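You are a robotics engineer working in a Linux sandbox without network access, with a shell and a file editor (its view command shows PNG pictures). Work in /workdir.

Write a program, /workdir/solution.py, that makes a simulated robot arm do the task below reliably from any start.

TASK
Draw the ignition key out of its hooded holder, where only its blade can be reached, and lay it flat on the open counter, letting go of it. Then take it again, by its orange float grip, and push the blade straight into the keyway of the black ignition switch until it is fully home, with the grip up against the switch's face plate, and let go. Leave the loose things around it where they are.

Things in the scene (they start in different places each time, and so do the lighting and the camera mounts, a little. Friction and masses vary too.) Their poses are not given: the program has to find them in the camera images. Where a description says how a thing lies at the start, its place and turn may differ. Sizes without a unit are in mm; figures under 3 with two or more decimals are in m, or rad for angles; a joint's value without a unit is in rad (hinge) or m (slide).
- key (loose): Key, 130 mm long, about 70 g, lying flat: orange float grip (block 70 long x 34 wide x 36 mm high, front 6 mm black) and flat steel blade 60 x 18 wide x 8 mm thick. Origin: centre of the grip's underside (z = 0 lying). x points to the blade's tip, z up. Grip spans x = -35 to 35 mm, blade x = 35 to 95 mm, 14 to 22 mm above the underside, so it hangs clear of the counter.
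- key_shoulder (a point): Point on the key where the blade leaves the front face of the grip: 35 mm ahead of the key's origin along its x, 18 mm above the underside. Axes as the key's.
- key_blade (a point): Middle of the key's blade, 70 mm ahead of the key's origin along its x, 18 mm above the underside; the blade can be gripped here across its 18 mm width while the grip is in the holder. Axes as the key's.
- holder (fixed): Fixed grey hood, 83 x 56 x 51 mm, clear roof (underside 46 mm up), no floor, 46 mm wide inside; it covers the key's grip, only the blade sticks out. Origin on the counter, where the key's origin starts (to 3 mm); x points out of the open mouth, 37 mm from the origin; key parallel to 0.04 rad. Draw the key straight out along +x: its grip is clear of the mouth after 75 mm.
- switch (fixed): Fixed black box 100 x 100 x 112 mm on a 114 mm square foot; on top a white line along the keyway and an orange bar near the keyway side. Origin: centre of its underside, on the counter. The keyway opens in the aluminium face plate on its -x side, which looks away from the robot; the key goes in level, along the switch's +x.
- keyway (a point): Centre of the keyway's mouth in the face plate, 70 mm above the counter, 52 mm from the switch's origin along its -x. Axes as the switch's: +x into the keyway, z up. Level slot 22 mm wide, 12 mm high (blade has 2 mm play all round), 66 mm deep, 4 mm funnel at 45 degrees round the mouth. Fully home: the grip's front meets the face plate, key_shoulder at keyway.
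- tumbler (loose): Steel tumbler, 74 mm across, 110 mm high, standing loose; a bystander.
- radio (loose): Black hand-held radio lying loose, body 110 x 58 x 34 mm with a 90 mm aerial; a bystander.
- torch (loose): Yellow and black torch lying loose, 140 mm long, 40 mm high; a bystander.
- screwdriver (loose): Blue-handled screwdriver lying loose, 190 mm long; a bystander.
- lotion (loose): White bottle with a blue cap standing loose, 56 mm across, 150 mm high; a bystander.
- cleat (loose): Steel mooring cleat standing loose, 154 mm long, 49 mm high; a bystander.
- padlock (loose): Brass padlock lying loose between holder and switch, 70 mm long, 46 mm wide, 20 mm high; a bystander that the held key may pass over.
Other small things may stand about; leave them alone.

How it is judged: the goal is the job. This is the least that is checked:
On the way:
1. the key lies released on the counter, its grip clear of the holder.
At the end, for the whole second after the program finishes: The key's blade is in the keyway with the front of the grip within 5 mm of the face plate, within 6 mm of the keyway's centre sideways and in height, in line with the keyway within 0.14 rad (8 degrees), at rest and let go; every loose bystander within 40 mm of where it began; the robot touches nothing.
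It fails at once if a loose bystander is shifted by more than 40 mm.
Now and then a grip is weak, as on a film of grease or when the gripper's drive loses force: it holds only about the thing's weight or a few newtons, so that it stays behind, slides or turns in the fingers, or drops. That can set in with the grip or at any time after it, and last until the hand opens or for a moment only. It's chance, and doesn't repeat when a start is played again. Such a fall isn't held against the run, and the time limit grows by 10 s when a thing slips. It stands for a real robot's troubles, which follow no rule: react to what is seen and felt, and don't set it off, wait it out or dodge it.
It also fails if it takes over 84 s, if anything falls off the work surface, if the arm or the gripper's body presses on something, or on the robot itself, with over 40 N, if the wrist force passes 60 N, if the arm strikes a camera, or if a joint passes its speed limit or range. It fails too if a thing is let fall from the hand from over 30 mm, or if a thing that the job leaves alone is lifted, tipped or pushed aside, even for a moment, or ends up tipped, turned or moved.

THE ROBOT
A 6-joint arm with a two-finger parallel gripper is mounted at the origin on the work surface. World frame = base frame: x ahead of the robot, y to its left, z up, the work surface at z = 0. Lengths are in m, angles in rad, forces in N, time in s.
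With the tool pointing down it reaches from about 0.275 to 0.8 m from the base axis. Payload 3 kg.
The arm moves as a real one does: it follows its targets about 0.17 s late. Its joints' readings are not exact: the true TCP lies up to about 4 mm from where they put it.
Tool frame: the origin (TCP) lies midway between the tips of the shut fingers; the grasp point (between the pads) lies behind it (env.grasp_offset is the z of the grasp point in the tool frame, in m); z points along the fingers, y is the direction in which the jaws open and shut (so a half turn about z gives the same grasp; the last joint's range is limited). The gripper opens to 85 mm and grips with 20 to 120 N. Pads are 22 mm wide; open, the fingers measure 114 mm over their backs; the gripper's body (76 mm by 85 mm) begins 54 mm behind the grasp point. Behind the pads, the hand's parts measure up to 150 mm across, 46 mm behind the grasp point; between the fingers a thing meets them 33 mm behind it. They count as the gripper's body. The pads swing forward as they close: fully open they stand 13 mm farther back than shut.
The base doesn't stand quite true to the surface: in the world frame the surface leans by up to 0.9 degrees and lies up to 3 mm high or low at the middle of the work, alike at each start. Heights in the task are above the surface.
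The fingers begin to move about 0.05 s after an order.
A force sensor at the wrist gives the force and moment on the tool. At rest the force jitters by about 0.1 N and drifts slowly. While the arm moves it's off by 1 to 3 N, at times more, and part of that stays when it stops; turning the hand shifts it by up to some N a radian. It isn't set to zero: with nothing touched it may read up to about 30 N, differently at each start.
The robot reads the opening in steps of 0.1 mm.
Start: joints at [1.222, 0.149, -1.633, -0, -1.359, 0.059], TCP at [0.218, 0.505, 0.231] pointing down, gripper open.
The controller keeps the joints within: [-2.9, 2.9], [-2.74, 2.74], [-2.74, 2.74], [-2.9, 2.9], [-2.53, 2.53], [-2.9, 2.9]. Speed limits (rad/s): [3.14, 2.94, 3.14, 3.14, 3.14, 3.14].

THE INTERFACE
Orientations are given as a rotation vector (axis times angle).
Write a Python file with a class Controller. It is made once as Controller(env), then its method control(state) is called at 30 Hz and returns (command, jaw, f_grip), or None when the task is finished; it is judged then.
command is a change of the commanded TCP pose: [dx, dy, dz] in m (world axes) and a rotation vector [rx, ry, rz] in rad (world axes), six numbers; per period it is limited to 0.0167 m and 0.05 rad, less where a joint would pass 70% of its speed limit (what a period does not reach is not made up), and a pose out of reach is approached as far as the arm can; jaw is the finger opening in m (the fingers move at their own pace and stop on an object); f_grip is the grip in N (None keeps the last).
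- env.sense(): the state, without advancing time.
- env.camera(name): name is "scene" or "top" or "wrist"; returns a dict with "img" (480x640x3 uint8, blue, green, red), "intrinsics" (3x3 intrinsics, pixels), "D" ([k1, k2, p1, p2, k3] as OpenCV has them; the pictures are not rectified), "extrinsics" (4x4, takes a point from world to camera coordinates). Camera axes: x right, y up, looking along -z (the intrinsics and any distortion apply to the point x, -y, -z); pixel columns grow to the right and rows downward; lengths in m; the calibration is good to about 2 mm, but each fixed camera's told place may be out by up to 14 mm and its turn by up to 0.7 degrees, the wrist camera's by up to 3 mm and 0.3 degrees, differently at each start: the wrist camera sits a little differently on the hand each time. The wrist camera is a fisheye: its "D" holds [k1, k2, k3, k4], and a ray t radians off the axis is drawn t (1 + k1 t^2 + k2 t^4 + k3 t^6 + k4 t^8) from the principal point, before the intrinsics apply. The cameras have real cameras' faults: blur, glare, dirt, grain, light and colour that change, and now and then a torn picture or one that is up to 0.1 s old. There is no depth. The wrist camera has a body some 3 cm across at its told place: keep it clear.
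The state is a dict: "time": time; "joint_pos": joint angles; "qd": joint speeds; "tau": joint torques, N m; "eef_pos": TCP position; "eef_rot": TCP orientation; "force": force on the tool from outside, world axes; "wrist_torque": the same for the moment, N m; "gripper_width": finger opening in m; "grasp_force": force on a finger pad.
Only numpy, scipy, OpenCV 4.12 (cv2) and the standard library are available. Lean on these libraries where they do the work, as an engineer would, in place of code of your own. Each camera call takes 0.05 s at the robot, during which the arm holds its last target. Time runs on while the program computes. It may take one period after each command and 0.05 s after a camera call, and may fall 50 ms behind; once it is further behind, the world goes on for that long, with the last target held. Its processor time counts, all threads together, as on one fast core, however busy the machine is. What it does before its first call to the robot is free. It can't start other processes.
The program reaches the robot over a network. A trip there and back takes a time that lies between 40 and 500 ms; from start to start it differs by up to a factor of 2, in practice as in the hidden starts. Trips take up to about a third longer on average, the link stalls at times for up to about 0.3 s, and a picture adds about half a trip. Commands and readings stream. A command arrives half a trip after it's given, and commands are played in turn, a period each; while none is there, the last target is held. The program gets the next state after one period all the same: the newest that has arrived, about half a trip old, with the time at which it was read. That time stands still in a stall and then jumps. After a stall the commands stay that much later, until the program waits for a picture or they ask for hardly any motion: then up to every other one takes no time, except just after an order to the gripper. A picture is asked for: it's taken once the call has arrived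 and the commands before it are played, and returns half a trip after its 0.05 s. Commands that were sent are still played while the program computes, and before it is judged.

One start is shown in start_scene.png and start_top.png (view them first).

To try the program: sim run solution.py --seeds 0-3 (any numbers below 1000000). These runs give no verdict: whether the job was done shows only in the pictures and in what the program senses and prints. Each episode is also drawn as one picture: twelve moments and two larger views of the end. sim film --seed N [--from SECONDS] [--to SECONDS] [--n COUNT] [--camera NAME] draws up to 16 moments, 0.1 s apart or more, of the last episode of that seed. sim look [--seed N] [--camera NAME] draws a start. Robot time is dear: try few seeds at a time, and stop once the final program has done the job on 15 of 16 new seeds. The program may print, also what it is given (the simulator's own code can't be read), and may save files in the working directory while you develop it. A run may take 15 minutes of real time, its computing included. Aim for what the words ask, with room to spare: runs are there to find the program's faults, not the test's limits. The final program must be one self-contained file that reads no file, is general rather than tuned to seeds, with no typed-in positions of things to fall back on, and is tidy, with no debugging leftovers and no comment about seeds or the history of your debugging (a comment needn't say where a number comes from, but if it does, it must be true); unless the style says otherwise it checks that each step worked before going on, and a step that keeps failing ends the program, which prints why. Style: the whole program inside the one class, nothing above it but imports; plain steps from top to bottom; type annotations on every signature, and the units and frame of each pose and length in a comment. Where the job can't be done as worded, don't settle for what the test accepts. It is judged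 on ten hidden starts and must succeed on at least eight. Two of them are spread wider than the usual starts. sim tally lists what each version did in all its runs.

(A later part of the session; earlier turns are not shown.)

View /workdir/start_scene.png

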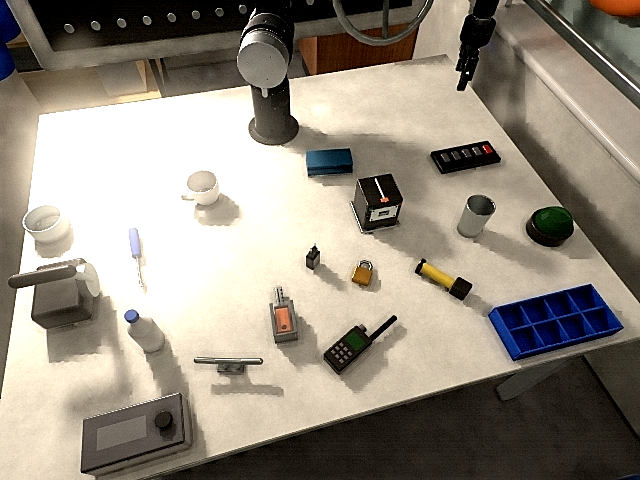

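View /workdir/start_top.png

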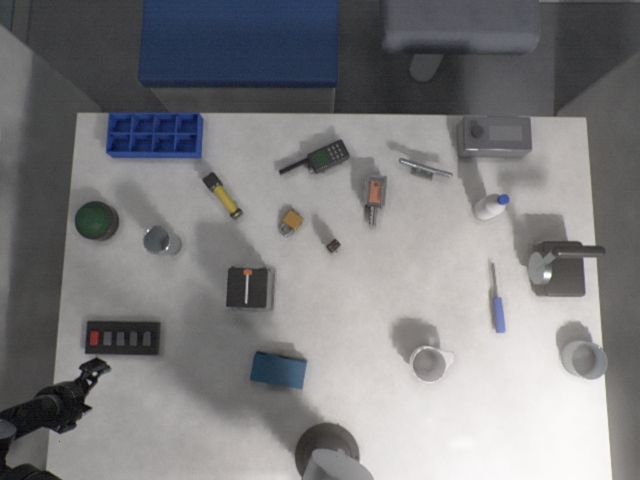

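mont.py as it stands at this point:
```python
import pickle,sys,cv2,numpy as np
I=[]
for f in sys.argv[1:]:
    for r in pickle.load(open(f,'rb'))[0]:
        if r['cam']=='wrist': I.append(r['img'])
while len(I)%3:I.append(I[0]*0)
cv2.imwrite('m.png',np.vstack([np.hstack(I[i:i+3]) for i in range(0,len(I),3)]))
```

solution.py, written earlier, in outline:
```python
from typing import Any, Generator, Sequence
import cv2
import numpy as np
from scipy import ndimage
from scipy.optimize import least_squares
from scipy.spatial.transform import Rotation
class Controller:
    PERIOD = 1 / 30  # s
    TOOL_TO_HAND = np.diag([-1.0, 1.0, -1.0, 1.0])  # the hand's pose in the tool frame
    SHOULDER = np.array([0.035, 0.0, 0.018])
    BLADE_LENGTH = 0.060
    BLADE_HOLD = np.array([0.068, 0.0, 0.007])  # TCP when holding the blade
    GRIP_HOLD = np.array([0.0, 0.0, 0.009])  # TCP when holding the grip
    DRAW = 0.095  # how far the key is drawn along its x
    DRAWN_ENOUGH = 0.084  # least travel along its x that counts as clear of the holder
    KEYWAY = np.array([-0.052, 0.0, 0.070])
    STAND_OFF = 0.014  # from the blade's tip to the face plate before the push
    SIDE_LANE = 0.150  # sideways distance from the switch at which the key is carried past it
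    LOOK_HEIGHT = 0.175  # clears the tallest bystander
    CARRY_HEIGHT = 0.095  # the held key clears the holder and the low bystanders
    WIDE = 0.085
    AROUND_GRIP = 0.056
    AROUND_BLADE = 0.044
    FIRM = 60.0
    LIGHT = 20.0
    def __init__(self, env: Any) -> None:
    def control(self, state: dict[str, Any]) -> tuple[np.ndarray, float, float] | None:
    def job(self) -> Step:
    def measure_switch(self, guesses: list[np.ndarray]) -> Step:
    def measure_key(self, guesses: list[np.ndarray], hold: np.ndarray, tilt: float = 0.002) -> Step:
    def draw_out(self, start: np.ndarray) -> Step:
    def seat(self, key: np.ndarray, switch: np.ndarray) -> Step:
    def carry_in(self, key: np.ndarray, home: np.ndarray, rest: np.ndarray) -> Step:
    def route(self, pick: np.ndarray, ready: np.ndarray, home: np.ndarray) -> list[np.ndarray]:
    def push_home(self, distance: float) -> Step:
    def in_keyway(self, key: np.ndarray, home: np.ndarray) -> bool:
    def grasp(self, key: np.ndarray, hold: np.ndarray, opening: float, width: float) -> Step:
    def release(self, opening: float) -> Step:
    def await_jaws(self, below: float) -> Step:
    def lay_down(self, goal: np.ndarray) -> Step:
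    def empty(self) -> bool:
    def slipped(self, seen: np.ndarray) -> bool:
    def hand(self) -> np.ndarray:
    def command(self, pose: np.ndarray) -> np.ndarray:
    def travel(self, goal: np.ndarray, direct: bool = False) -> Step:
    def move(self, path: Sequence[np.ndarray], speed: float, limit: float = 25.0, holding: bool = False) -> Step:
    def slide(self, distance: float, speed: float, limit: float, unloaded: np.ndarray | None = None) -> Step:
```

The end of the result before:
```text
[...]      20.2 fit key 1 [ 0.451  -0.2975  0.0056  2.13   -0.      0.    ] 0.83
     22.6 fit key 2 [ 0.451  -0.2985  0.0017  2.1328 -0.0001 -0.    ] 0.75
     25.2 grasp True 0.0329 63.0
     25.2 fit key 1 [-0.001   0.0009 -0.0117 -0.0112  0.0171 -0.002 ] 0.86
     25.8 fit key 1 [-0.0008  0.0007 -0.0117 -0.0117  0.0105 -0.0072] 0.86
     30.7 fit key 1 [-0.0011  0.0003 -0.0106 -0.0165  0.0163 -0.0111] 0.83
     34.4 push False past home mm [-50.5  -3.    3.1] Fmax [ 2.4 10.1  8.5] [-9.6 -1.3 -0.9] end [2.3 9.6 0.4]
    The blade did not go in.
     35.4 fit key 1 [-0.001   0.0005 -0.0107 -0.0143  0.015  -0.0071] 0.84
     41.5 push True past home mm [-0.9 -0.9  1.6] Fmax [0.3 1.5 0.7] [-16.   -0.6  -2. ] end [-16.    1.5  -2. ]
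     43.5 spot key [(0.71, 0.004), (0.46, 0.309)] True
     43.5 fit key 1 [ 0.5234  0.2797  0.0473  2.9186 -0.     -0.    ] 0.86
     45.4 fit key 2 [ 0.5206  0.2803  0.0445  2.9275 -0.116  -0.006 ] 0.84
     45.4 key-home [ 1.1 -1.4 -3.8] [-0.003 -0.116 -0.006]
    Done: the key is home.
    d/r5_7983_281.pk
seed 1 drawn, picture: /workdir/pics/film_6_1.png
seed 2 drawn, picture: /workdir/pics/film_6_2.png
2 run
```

View /workdir/pics/film_6_2.png

```bash
cd /workdir; cat > mont.py <<'E'
import pickle,sys,cv2,numpy as np
from solution import Controller
c=Controller(None);I=[]
for f in sys.argv[1:]:
    pics,log,fits=pickle.load(open(f,'rb'))
    for i,r in enumerate(pics):
        if r['cam']!='wrist' or i==0: continue
        im=r['img'].copy()
        for j,th,g,(T,s),tc in fits:
            if j==i:
                for q in c.project(dict(to_camera=tc,lens=cv2.fisheye,K=r['intrinsics'],D=r['D']),T,c.edges[th]['point']): cv2.circle(im,tuple(np.round(q).astype(int)),1,(0,255,0),-1)
        cv2.putText(im,f"{i} t={r['st']['time']:.1f}",(90,20),0,.7,(0,255,255),2);I.append(im[:,80:560])
while len(I)%4:I.append(I[0]*0)
cv2.imwrite('m.png',np.vstack([np.hstack(I[i:i+4]) for i in range(0,len(I),4)]))
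E
cat > tr.py <<'E'
import pickle,sys,numpy as np
from solution import Controller
np.set_printoptions(precision=1,suppress=True,linewidth=160,floatmode='fixed')
pics,log,fits=pickle.load(open(sys.argv[1],'rb'));a,b=float(sys.argv[2]),float(sys.argv[3])
L=[l for l in log if a<=l[0]['time']<=b];T0=L[0][1];f=L[0][0]['force'];R=T0[:3,:3].T
for st,T,j in L[::int(sys.argv[4])]: print(f"{st['time']:.2f}",R@(T[:3,3]-T0[:3,3])*1e3,R@(st['eef_pos']-T0[:3,3])*1e3,'F',R@(st['force']-f),j,round(st['gripper_width'],4),round(st['grasp_force'],1))
E
python3 mont.py d/r5_* d/r4_*; python3 tr.py d/r5_* 30.7 42 3;python3 tr.py d/r5_* 13.5 19 4
```

View /workdir/m.png

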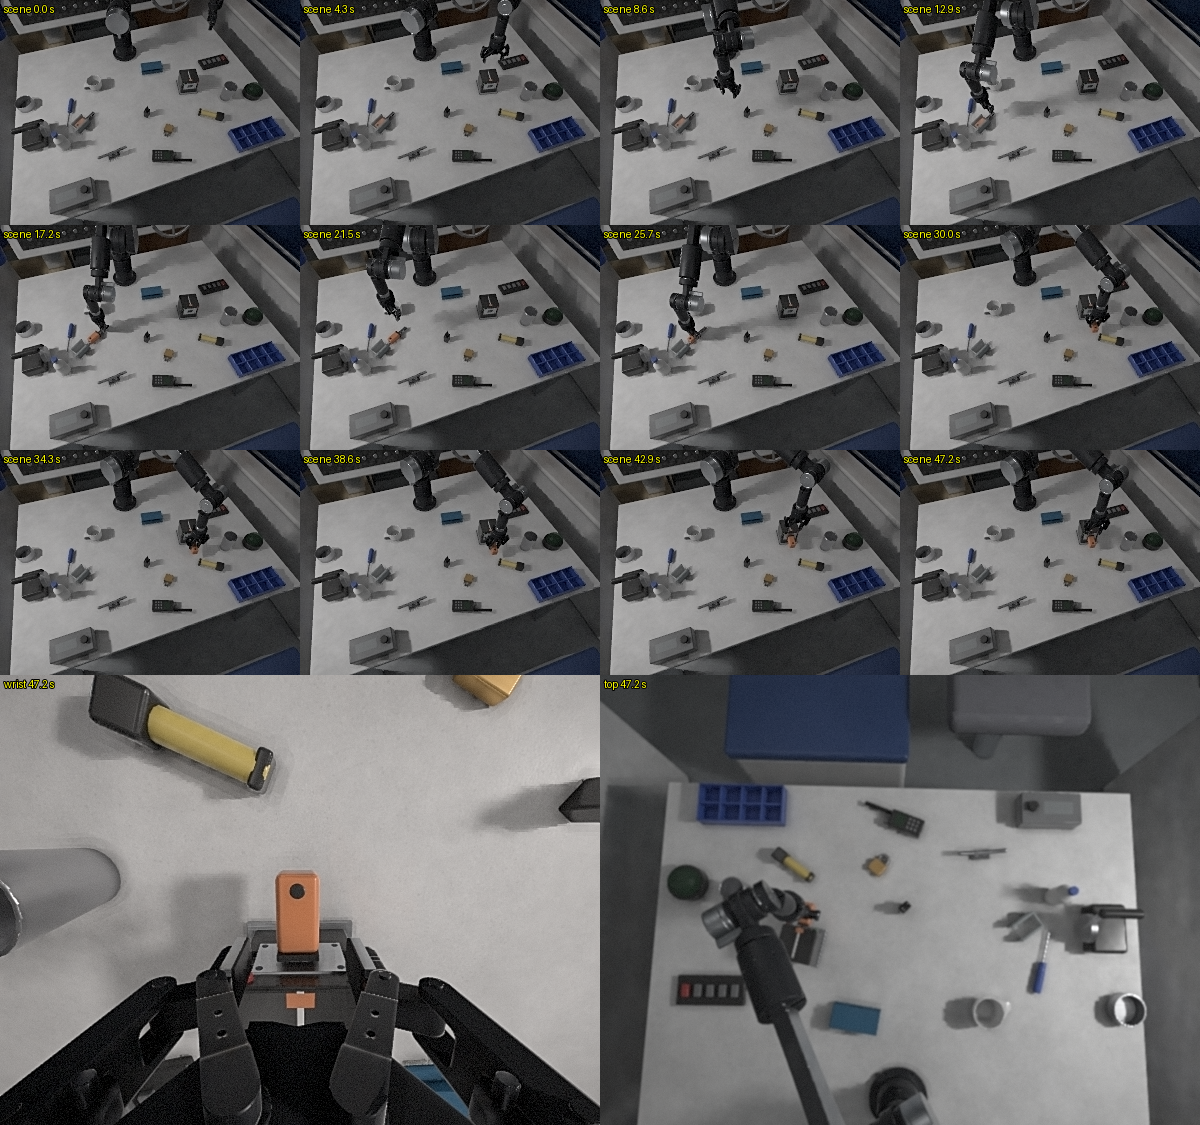

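```text
31.03 [0.0 0.0 0.0] [ 0.5 -0.8  0.1] F [0.0 0.0 0.0] 0.0 0.0329 59.7
31.13 [-0.0 -0.0 -0.0] [ 0.5 -0.8  0.1] F [-0.2  0.0  0.0] 0.0 0.0329 59.7
31.23 [-0.0 -0.0 -0.0] [ 0.6 -0.8  0.1] F [-0.1 -0.2 -0.1] 0.0 0.0329 59.7
31.32 [-0.0 -0.0 -0.0] [ 0.5 -0.9  0.1] F [-0.3  0.0 -0.0] 0.0 0.0329 59.7
31.44 [-0.0 -0.0 -0.0] [ 0.6 -0.8  0.1] F [-0.2 -0.1 -0.0] 0.0 0.0329 59.7
31.53 [ 0.5 -0.0 -0.0] [ 0.5 -0.8  0.1] F [-0.1  0.2  0.2] 0.0 0.0329 59.7
31.63 [ 2.0 -0.0 -0.0] [ 0.5 -0.8  0.1] F [-0.0 -0.2 -0.2] 0.0 0.0329 59.7
31.73 [ 3.4 -0.0 -0.0] [ 0.5 -0.8  0.1] F [ 0.0 -0.1  0.1] 0.0 0.0329 59.7
31.84 [ 4.9 -0.0 -0.0] [ 0.5 -0.8  0.1] F [-0.1  0.1 -0.2] 0.0 0.0329 59.7
31.93 [ 6.4 -0.0 -0.0] [ 0.4 -1.2  0.1] F [-0.2 -0.0 -0.2] 0.0 0.0329 59.7
32.03 [ 7.8 -0.0 -0.0] [ 1.2 -2.0 -0.4] F [ 0.1 -0.5  0.1] 0.0 0.0329 59.7
32.13 [ 9.3 -0.0 -0.0] [ 4.0 -0.9 -2.6] F [ 0.1  0.1 -0.5] 0.0 0.0329 59.7
32.23 [10.8 -0.0 -0.0] [ 5.9 -0.4 -2.3] F [-0.2 -0.0 -0.0] 0.0 0.0329 59.7
32.33 [12.2 -0.0 -0.0] [ 7.0 -0.5 -0.8] F [-0.3 -0.5  0.2] 0.0 0.0329 59.7
32.43 [13.7 -0.0 -0.0] [ 8.4 -0.6  0.0] F [ 0.2  0.0 -0.2] 0.0 0.0329 59.7
32.48 [15.2 -0.0 -0.0] [ 9.0 -0.6  0.2] F [-0.0 -0.1  0.0] 0.0 0.0329 59.7
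32.63 [16.7 -0.0 -0.0] [11.3 -0.5  0.4] F [-0.0  0.3  0.0] 0.0 0.0329 59.7
32.73 [18.1 -0.0 -0.0] [12.5 -0.5  0.4] F [ 0.0  0.1 -0.1] 0.0 0.0329 59.7
32.83 [19.6 -0.0 -0.0] [13.4 -0.5  0.5] F [ 0.0 -0.0  0.1] 0.0 0.0329 59.7
32.93 [21.1 -0.0 -0.0] [14.7 -0.5  0.5] F [ 0.2  0.2 -0.3] 0.0 0.0329 59.7
33.03 [22.5 -0.0 -0.0] [16.1 -0.4  0.4] F [-0.8 -0.0  0.4] 0.0 0.0329 59.7
33.14 [24.0 -0.0 -0.0] [17.0 -0.7  0.9] F [-4.3  0.3  2.3] 0.0 0.0329 59.9
33.23 [27.5 -0.0  0.0] [17.8 -0.9  1.4] F [-7.0  0.5  4.5] 0.0 0.0329 60.2
33.33 [18.4 -1.1  2.0] [18.4 -1.1  2.0] F [-9.4  0.3  6.1] 0.0 0.0329 60.4
33.43 [18.4 -1.1  2.0] [20.7 -1.0  1.8] F [-2.3 -0.1  8.0] 0.0 0.0329 60.5
33.52 [18.4 -1.1  2.0] [22.7 -0.9  1.7] F [-1.5  0.1  8.3] 0.0 0.0329 60.6
33.63 [18.4 -1.1  2.0] [25.9 -0.7  1.6] F [-1.2 -0.0  8.3] 0.0 0.0329 60.6
33.73 [18.4 -1.1  2.0] [25.8 -1.2  2.3] F [0.9 0.7 3.6] 0.0 0.0329 60.3
33.83 [18.4 -1.1  2.0] [23.8 -2.8  3.7] F [ 2.1  9.3 -0.4] 0.0 0.0329 59.9
33.92 [18.4 -1.1  2.0] [23.6 -2.9  3.2] F [2.1 9.6 0.5] 0.0 0.0329 60.1
34.02 [18.4 -1.1  2.0] [23.5 -3.0  3.0] F [ 1.8 10.1  1.0] 0.0 0.0329 60.1
34.13 [18.4 -1.1  2.0] [23.5 -3.0  3.0] F [ 2.1 10.1  0.7] 0.0 0.0329 60.1
34.23 [18.4 -1.1  2.0] [23.5 -3.0  3.0] F [ 2.2 10.0  0.4] 0.0 0.0329 60.1
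34.33 [18.4 -1.1  2.0] [23.5 -3.0  3.1] F [2.2 9.9 0.5] 0.0 0.0329 60.1
34.43 [15.4 -1.1  2.0] [23.5 -3.0  3.0] F [2.0 9.9 0.7] 0.0 0.0329 60.1
34.47 [10.8 -1.1  2.0] [23.5 -3.0  3.0] F [2.1 9.8 0.6] 0.0 0.0329 60.1
34.63 [ 6.1 -1.1  2.0] [23.5 -3.0  3.0] F [2.3 9.7 0.5] 0.0 0.0329 60.1
34.74 [ 1.5 -1.1  2.0] [23.5 -3.0  3.1] F [ 2.5 10.0  0.4] 0.0 0.0329 60.1
34.83 [-0.0 -1.1  2.0] [22.6 -3.2  3.1] F [ 2.7 11.0 -0.3] 0.0 0.0329 60.0
34.93 [-0.0 -1.1  2.0] [19.0 -3.5  3.2] F [ 2.5 10.2 -0.2] 0.0 0.0329 60.0
35.03 [-0.0 -1.1  2.0] [13.1 -5.4  4.2] F [ 0.8 -0.4 -0.8] 0.0 0.0328 60.0
35.13 [-0.0 -1.1  2.0] [ 7.0 -5.5  4.4] F [ 0.2 -0.3 -0.4] 0.0 0.0328 60.0
35.23 [-0.0 -1.1  2.0] [ 2.8 -3.9  3.3] F [-0.6 -0.1 -0.2] 0.0 0.0328 60.0
35.33 [-0.0 -1.1  2.0] [ 1.3 -2.5  2.4] F [-0.4 -0.1 -0.3] 0.0 0.0328 60.0
35.43 [-0.0 -1.1  2.0] [ 0.7 -1.8  2.3] F [ 0.2 -0.1 -0.2] 0.0 0.0328 60.0
35.83 [-0.0 -0.7  2.6] [ 0.1 -1.5  2.5] F [-0.1 -0.0 -0.1] 0.0 0.0328 60.0
35.92 [-0.0 -0.4  3.3] [-0.1 -1.3  2.5] F [-0.1  0.0 -0.2] 0.0 0.0328 60.0
36.04 [-0.0 -0.0  4.0] [-0.1 -1.2  2.5] F [-0.1 -0.3 -0.2] 0.0 0.0328 60.0
36.13 [-0.0 -0.0  4.0] [-0.0 -1.1  2.5] F [ 0.0 -0.2 -0.1] 0.0 0.0328 60.0
36.23 [-0.0 -0.0  4.0] [ 0.1 -1.0  2.5] F [-0.1 -0.1 -0.3] 0.0 0.0328 60.0
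36.33 [-0.0 -0.0  4.0] [ 0.1 -0.6  2.5] F [ 0.2 -0.3 -0.1] 0.0 0.0328 60.0
36.44 [-0.0 -0.0  4.0] [-0.1  0.1  2.6] F [ 0.3  0.1 -0.2] 0.0 0.0328 60.0
36.54 [-0.0 -0.0  4.0] [-0.2  0.2  2.5] F [0.3 0.0 0.1] 0.0 0.0328 60.0
36.63 [-0.0 -0.0  4.0] [-0.1  0.2  2.5] F [ 0.1 -0.0 -0.1] 0.0 0.0328 60.0
36.74 [-0.0 -0.0  4.0] [-0.2  0.2  2.6] F [0.1 0.0 0.1] 0.0 0.0328 60.0
36.83 [ 0.5 -0.0  4.0] [-0.3  0.1  3.1] F [ 0.2 -0.3 -0.2] 0.0 0.0328 60.0
36.93 [2.0 0.0 4.0] [-0.6 -0.2  4.3] F [ 0.1 -0.2 -0.0] 0.0 0.0328 60.0
37.04 [3.5 0.0 4.0] [-0.8 -0.2  4.8] F [-0.0 -0.2 -0.0] 0.0 0.0328 60.0
37.13 [5.0 0.0 4.0] [-0.8 -0.3  5.1] F [-0.4 -0.2 -0.1] 0.0 0.0328 60.0
37.23 [6.5 0.0 4.0] [-1.1 -0.5  6.1] F [-0.3 -0.5 -0.3] 0.0 0.0328 60.0
37.33 [8.0 0.0 4.0] [0.0 0.4 6.3] F [-0.4 -0.6 -0.0] 0.0 0.0328 60.0
37.44 [9.5 0.0 4.0] [2.2 2.1 5.4] F [ 0.3  0.0 -0.4] 0.0 0.0328 60.0
37.53 [11.0  0.0  4.0] [3.7 3.3 5.0] F [-0.2  0.5  0.1] 0.0 0.0328 60.0
37.59 [12.5  0.0  4.0] [4.9 3.2 4.9] F [-0.3  0.4  0.2] 0.0 0.0328 60.0
37.59 [14.0  0.0  4.0] [4.9 3.2 4.9] F [-0.3  0.4  0.2] 0.0 0.0328 60.0
37.83 [15.5  0.0  4.0] [9.2 0.7 4.7] F [-0.4 -0.1 -0.0] 0.0 0.0328 60.0
37.93 [17.0  0.0  4.0] [10.1  0.2  4.7] F [-0.0 -0.1  0.2] 0.0 0.0328 60.0
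38.03 [18.5  0.0  4.0] [10.5 -0.0  4.7] F [-0.2  0.2 -0.0] 0.0 0.0328 60.0
38.13 [20.0  0.0  4.0] [11.8 -0.1  4.5] F [-0.4 -0.1 -0.2] 0.0 0.0328 60.0
38.23 [21.5  0.0  4.0] [13.2 -0.1  4.5] F [-0.1  0.5  0.1] 0.0 0.0328 60.0
38.33 [23.0  0.0  4.0] [14.7 -0.1  4.6] F [-0.0 -0.0  0.1] 0.0 0.0328 60.0
38.44 [25.2  0.0  4.0] [16.3 -0.2  4.6] F [-0.5  0.3 -0.1] 0.0 0.0328 60.0
38.53 [28.6  0.0  4.0] [17.7 -0.2  4.6] F [-0.1 -0.1 -0.2] 0.0 0.0328 60.0
38.64 [32.1  0.0  4.0] [19.3 -0.2  4.6] F [-0.1 -0.3 -0.3] 0.0 0.0328 60.0
38.73 [35.5  0.0  4.0] [20.7 -0.1  4.5] F [ 0.1 -0.3 -0.0] 0.0 0.0328 60.0
38.84 [39.0  0.0  4.0] [22.3 -0.1  4.5] F [-0.1 -0.2 -0.5] 0.0 0.0328 60.0
38.94 [42.5  0.0  4.0] [24.2 -0.1  4.5] F [-0.6  0.1  0.1] 0.0 0.0328 60.0
39.03 [45.9  0.0  4.0] [27.1 -0.1  4.4] F [-0.2  0.0 -0.1] 0.0 0.0328 60.0
39.13 [49.4  0.0  4.0] [30.5 -0.1  4.5] F [-0.6 -0.3 -0.2] 0.0 0.0328 60.0
39.24 [52.8  0.0  4.0] [34.2 -0.1  4.6] F [-0.0  0.1 -0.3] 0.0 0.0328 60.0
39.33 [56.3  0.0  4.0] [37.4 -0.2  4.6] F [-0.3  0.4 -0.4] 0.0 0.0328 60.0
39.43 [59.8  0.0  4.0] [40.8 -0.2  4.6] F [-0.6 -0.7 -0.2] 0.0 0.0328 60.0
39.53 [63.2  0.0  4.0] [44.3 -0.2  4.6] F [-0.3 -0.6 -0.4] 0.0 0.0328 60.0
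39.62 [66.7  0.0  4.0] [47.5 -0.1  4.6] F [-0.2  0.0 -0.1] 0.0 0.0328 60.0
39.73 [69.2  0.0  4.0] [51.2 -0.2  4.6] F [-0.1  0.1  0.3] 0.0 0.0328 60.0
39.83 [69.8  0.0  4.0] [54.6 -0.2  4.6] F [-0.3 -0.3 -0.2] 0.0 0.0328 60.0
39.93 [70.4  0.0  4.0] [58.1 -0.1  4.6] F [ 0.1 -0.1 -0.2] 0.0 0.0328 60.0
40.04 [71.0  0.0  4.0] [61.9 -0.2  4.6] F [ 0.5  0.3 -0.1] 0.0 0.0328 60.0
40.13 [71.6  0.0  4.0] [65.0 -0.2  4.6] F [-0.5  0.3 -0.3] 0.0 0.0328 60.0
40.23 [72.2  0.0  4.0] [67.9 -0.2  4.6] F [-0.1  0.0 -0.0] 0.0 0.0328 60.0
40.33 [72.8  0.0  4.0] [69.2 -0.3  4.8] F [-0.3  0.0 -0.2] 0.0 0.0328 60.0
40.38 [73.4  0.0  4.0] [69.6 -0.3  4.7] F [-0.3 -0.2 -0.2] 0.0 0.0328 60.0
40.53 [74.0  0.0  4.0] [70.5 -0.2  4.6] F [-0.2  0.0 -0.3] 0.0 0.0328 60.0
40.63 [74.6  0.0  4.0] [71.1 -0.2  4.5] F [-0.2  0.1 -0.3] 0.0 0.0328 60.0
40.73 [75.2  0.0  4.0] [71.8 -0.1  4.5] F [-0.3 -0.2 -0.1] 0.0 0.0328 60.0
40.83 [75.8  0.0  4.0] [72.4 -0.1  4.5] F [-0.2 -0.0 -0.2] 0.0 0.0328 60.0
40.93 [76.4  0.0  4.0] [72.9 -0.2  4.6] F [-0.2 -0.3 -0.3] 0.0 0.0328 60.0
41.03 [77.0  0.0  4.0] [73.0 -0.3  4.7] F [-4.1  0.6 -0.9] 0.0 0.0328 60.0
41.13 [77.6  0.0  4.0] [73.1 -0.4  4.9] F [-7.8  0.5 -1.2] 0.0 0.0328 59.9
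41.24 [73.0 -0.5  5.1] [73.1 -0.5  5.1] F [-10.8   0.7  -1.2] 0.0 0.0328 59.9
41.33 [73.0 -0.5  5.1] [73.1 -0.7  5.3] F [-13.2   0.8  -1.8] 0.0 0.0328 59.9
41.42 [73.0 -0.5  5.1] [73.0 -0.8  5.5] F [-15.8   1.2  -2.2] 0.0 0.0328 59.8
41.53 [73.0 -0.5  5.1] [73.1 -0.9  5.7] F [-18.8   1.4  -2.2] 0.0 0.0328 59.8
41.63 [73.0 -0.5  5.1] [73.0 -1.0  5.9] F [-19.3   1.4  -2.1] 0.0 0.0328 59.8
41.73 [73.0 -0.5  5.1] [73.1 -1.0  5.9] F [-19.3   0.8  -1.8] 0.056 0.0328 59.8
41.83 [73.0 -0.5  5.1] [73.0 -1.3  6.1] F [-10.6   1.5  -1.3] 0.056 0.0328 59.9
41.93 [73.0 -0.5  5.1] [73.0 -1.3  6.2] F [-9.2  0.9 -1.0] 0.056 0.0328 59.9
13.52 [0.0 0.0 0.0] [ 0.8 -2.0 21.0] F [0.0 0.0 0.0] 0.044 0.0441 0.0
13.63 [-0.0  0.0 -1.1] [ 0.9 -2.0 13.2] F [-0.5  0.0  0.2] 0.044 0.0441 0.0
13.78 [-0.0  0.0 -1.1] [ 0.8 -1.5  4.7] F [-0.2 -0.3  0.0] 0.044 0.0441 0.0
13.91 [-0.0  0.0 -1.1] [ 0.6 -0.6  0.4] F [-0.0  0.1 -0.1] 0.044 0.0441 0.0
14.04 [-0.0  0.0 -1.1] [ 0.3 -0.4 -0.4] F [ 0.0 -0.1 -0.2] 0.0 0.0441 0.0
14.18 [-0.0  0.0 -1.1] [ 0.1 -0.4 -0.4] F [ 0.0 -0.0 -0.2] 0.0 0.0441 0.0
14.30 [-0.0  0.0 -1.1] [ 0.1 -0.4 -0.4] F [-0.1 -0.2 -0.1] 0.0 0.032 0.0
14.44 [-0.0  0.0 -1.1] [ 0.0 -0.4 -0.4] F [-0.1 -0.7  2.5] 0.0 0.0163 60.4
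14.57 [-0.0  0.0 -1.1] [ 0.0 -0.4 -0.4] F [-0.2 -0.4  2.5] 0.0 0.0163 60.4
14.71 [-0.0 -0.0 -1.0] [ 0.1 -0.4 -0.4] F [ 0.1 -0.6  2.4] 0.0 0.0163 60.4
14.84 [-0.0 -0.0  0.3] [ 0.1 -0.4 -0.4] F [-0.1 -0.4  2.3] 0.0 0.0163 60.4
14.98 [ 0.0 -0.0  1.6] [ 0.0 -0.4 -0.4] F [-0.0 -0.4  2.5] 0.0 0.0163 60.4
15.11 [ 2.0 -0.0  1.9] [ 0.1 -0.4 -0.4] F [ 0.1 -0.5  2.2] 0.0 0.0163 60.4
15.24 [9.9 0.0 1.9] [ 0.1 -0.4 -0.4] F [-0.0 -0.4  2.4] 0.0 0.0163 60.4
15.38 [17.8  0.0  1.9] [ 0.1 -0.4 -0.4] F [-0.3 -0.7  2.5] 0.0 0.0163 60.4
15.51 [25.7  0.0  1.9] [ 3.6  1.8 -0.6] F [-0.9 -0.2  4.4] 0.0 0.0163 60.6
15.64 [33.6  0.0  1.9] [12.0  4.5  0.3] F [-0.9 -2.4 -0.1] 0.0 0.0163 60.1
15.78 [41.6  0.0  1.9] [20.6  3.2  1.4] F [ 0.1 -0.1 -0.5] 0.0 0.0163 60.0
15.91 [49.5  0.0  1.9] [27.6  1.6  2.0] F [ 0.1 -0.6 -0.9] 0.0 0.0163 60.0
16.04 [57.4  0.0  1.9] [35.4  0.6  2.3] F [-0.5  0.2 -0.8] 0.0 0.0163 60.0
16.18 [65.3  0.0  1.9] [43.2  0.1  2.4] F [-0.1  0.3 -1.2] 0.0 0.0163 60.0
16.31 [73.2  0.0  1.9] [51.0 -0.0  2.5] F [-0.1 -0.3 -0.4] 0.0 0.0163 60.0
16.44 [81.1  0.0  1.9] [58.9 -0.1  2.5] F [-0.1 -0.1 -1.3] 0.0 0.0163 60.0
16.57 [89.1  0.0  1.9] [66.8 -0.1  2.5] F [-0.6  0.1 -1.0] 0.0 0.0163 60.0
16.71 [95.0  0.0  1.9] [74.7 -0.1  2.5] F [-0.2  0.5 -1.2] 0.0 0.0163 60.0
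16.79 [95.0  0.0  1.1] [79.6 -0.1  2.5] F [-0.4  0.4 -1.2] 0.0 0.0163 60.0
16.98 [95.0  0.0 -0.2] [90.4 -0.1  2.5] F [-0.3 -0.1 -1.2] 0.0 0.0163 60.0
17.11 [95.0  0.0 -1.1] [94.3 -0.2  2.7] F [ 0.2 -0.0 -1.1] 0.0 0.0163 60.0
17.24 [95.0  0.0 -1.1] [94.4 -0.5  2.6] F [-0.1  0.1 -1.0] 0.0 0.0163 60.0
17.38 [95.0  0.0 -1.1] [94.0 -0.7  2.4] F [ 0.1  0.1 -1.2] 0.0 0.0163 60.0
17.51 [95.0  0.0 -1.1] [93.7 -0.9  2.2] F [-0.2 -0.0 -1.2] 0.0 0.0163 60.0
17.64 [95.0  0.0 -1.1] [93.8 -0.8  1.9] F [-0.2  0.3 -1.0] 0.0 0.0163 60.0
17.77 [95.0  0.0 -1.1] [94.4 -0.4  0.6] F [-0.2  0.2 -1.2] 0.0 0.0163 60.0
17.92 [95.0  0.0 -1.1] [94.7 -0.3 -0.1] F [-0.3  0.3 -0.8] 0.044 0.0163 60.0
18.04 [95.0  0.0 -1.1] [94.9 -0.2 -0.4] F [-0.2  0.4 -1.0] 0.044 0.0163 60.0
18.18 [95.0  0.0 -1.1] [94.9 -0.2 -0.4] F [-0.2  0.2  0.0] 0.044 0.0246 0.0
18.32 [95.0  0.0 -1.1] [94.9 -0.1 -0.4] F [-0.3 -0.2 -0.1] 0.056 0.0436 0.0
18.45 [95.0 -0.0 10.7] [95.1 -0.5 -0.5] F [-0.1 -0.1  0.0] 0.056 0.0441 0.0
18.57 [95.0 -0.0 41.5] [95.1 -0.5 -0.5] F [-0.0  0.1  0.2] 0.056 0.0475 0.0
18.71 [95.0 -0.0 84.2] [95.2 -0.4 -0.4] F [-0.2 -0.3 -0.7] 0.056 0.056 0.0
18.84 [ 95.0  -0.0 126.9] [99.6  2.3 10.9] F [-0.4 -0.9 -1.6] 0.056 0.056 0.0
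18.97 [ 93.7  -0.0 157.7] [101.1   3.2  39.7] F [ 0.5 -0.5 -1.6] 0.056 0.056 0.0
18.97 [ 92.3  -0.0 169.6] [101.1   3.2  39.7] F [ 0.5 -0.5 -1.6] 0.056 0.056 0.0
```

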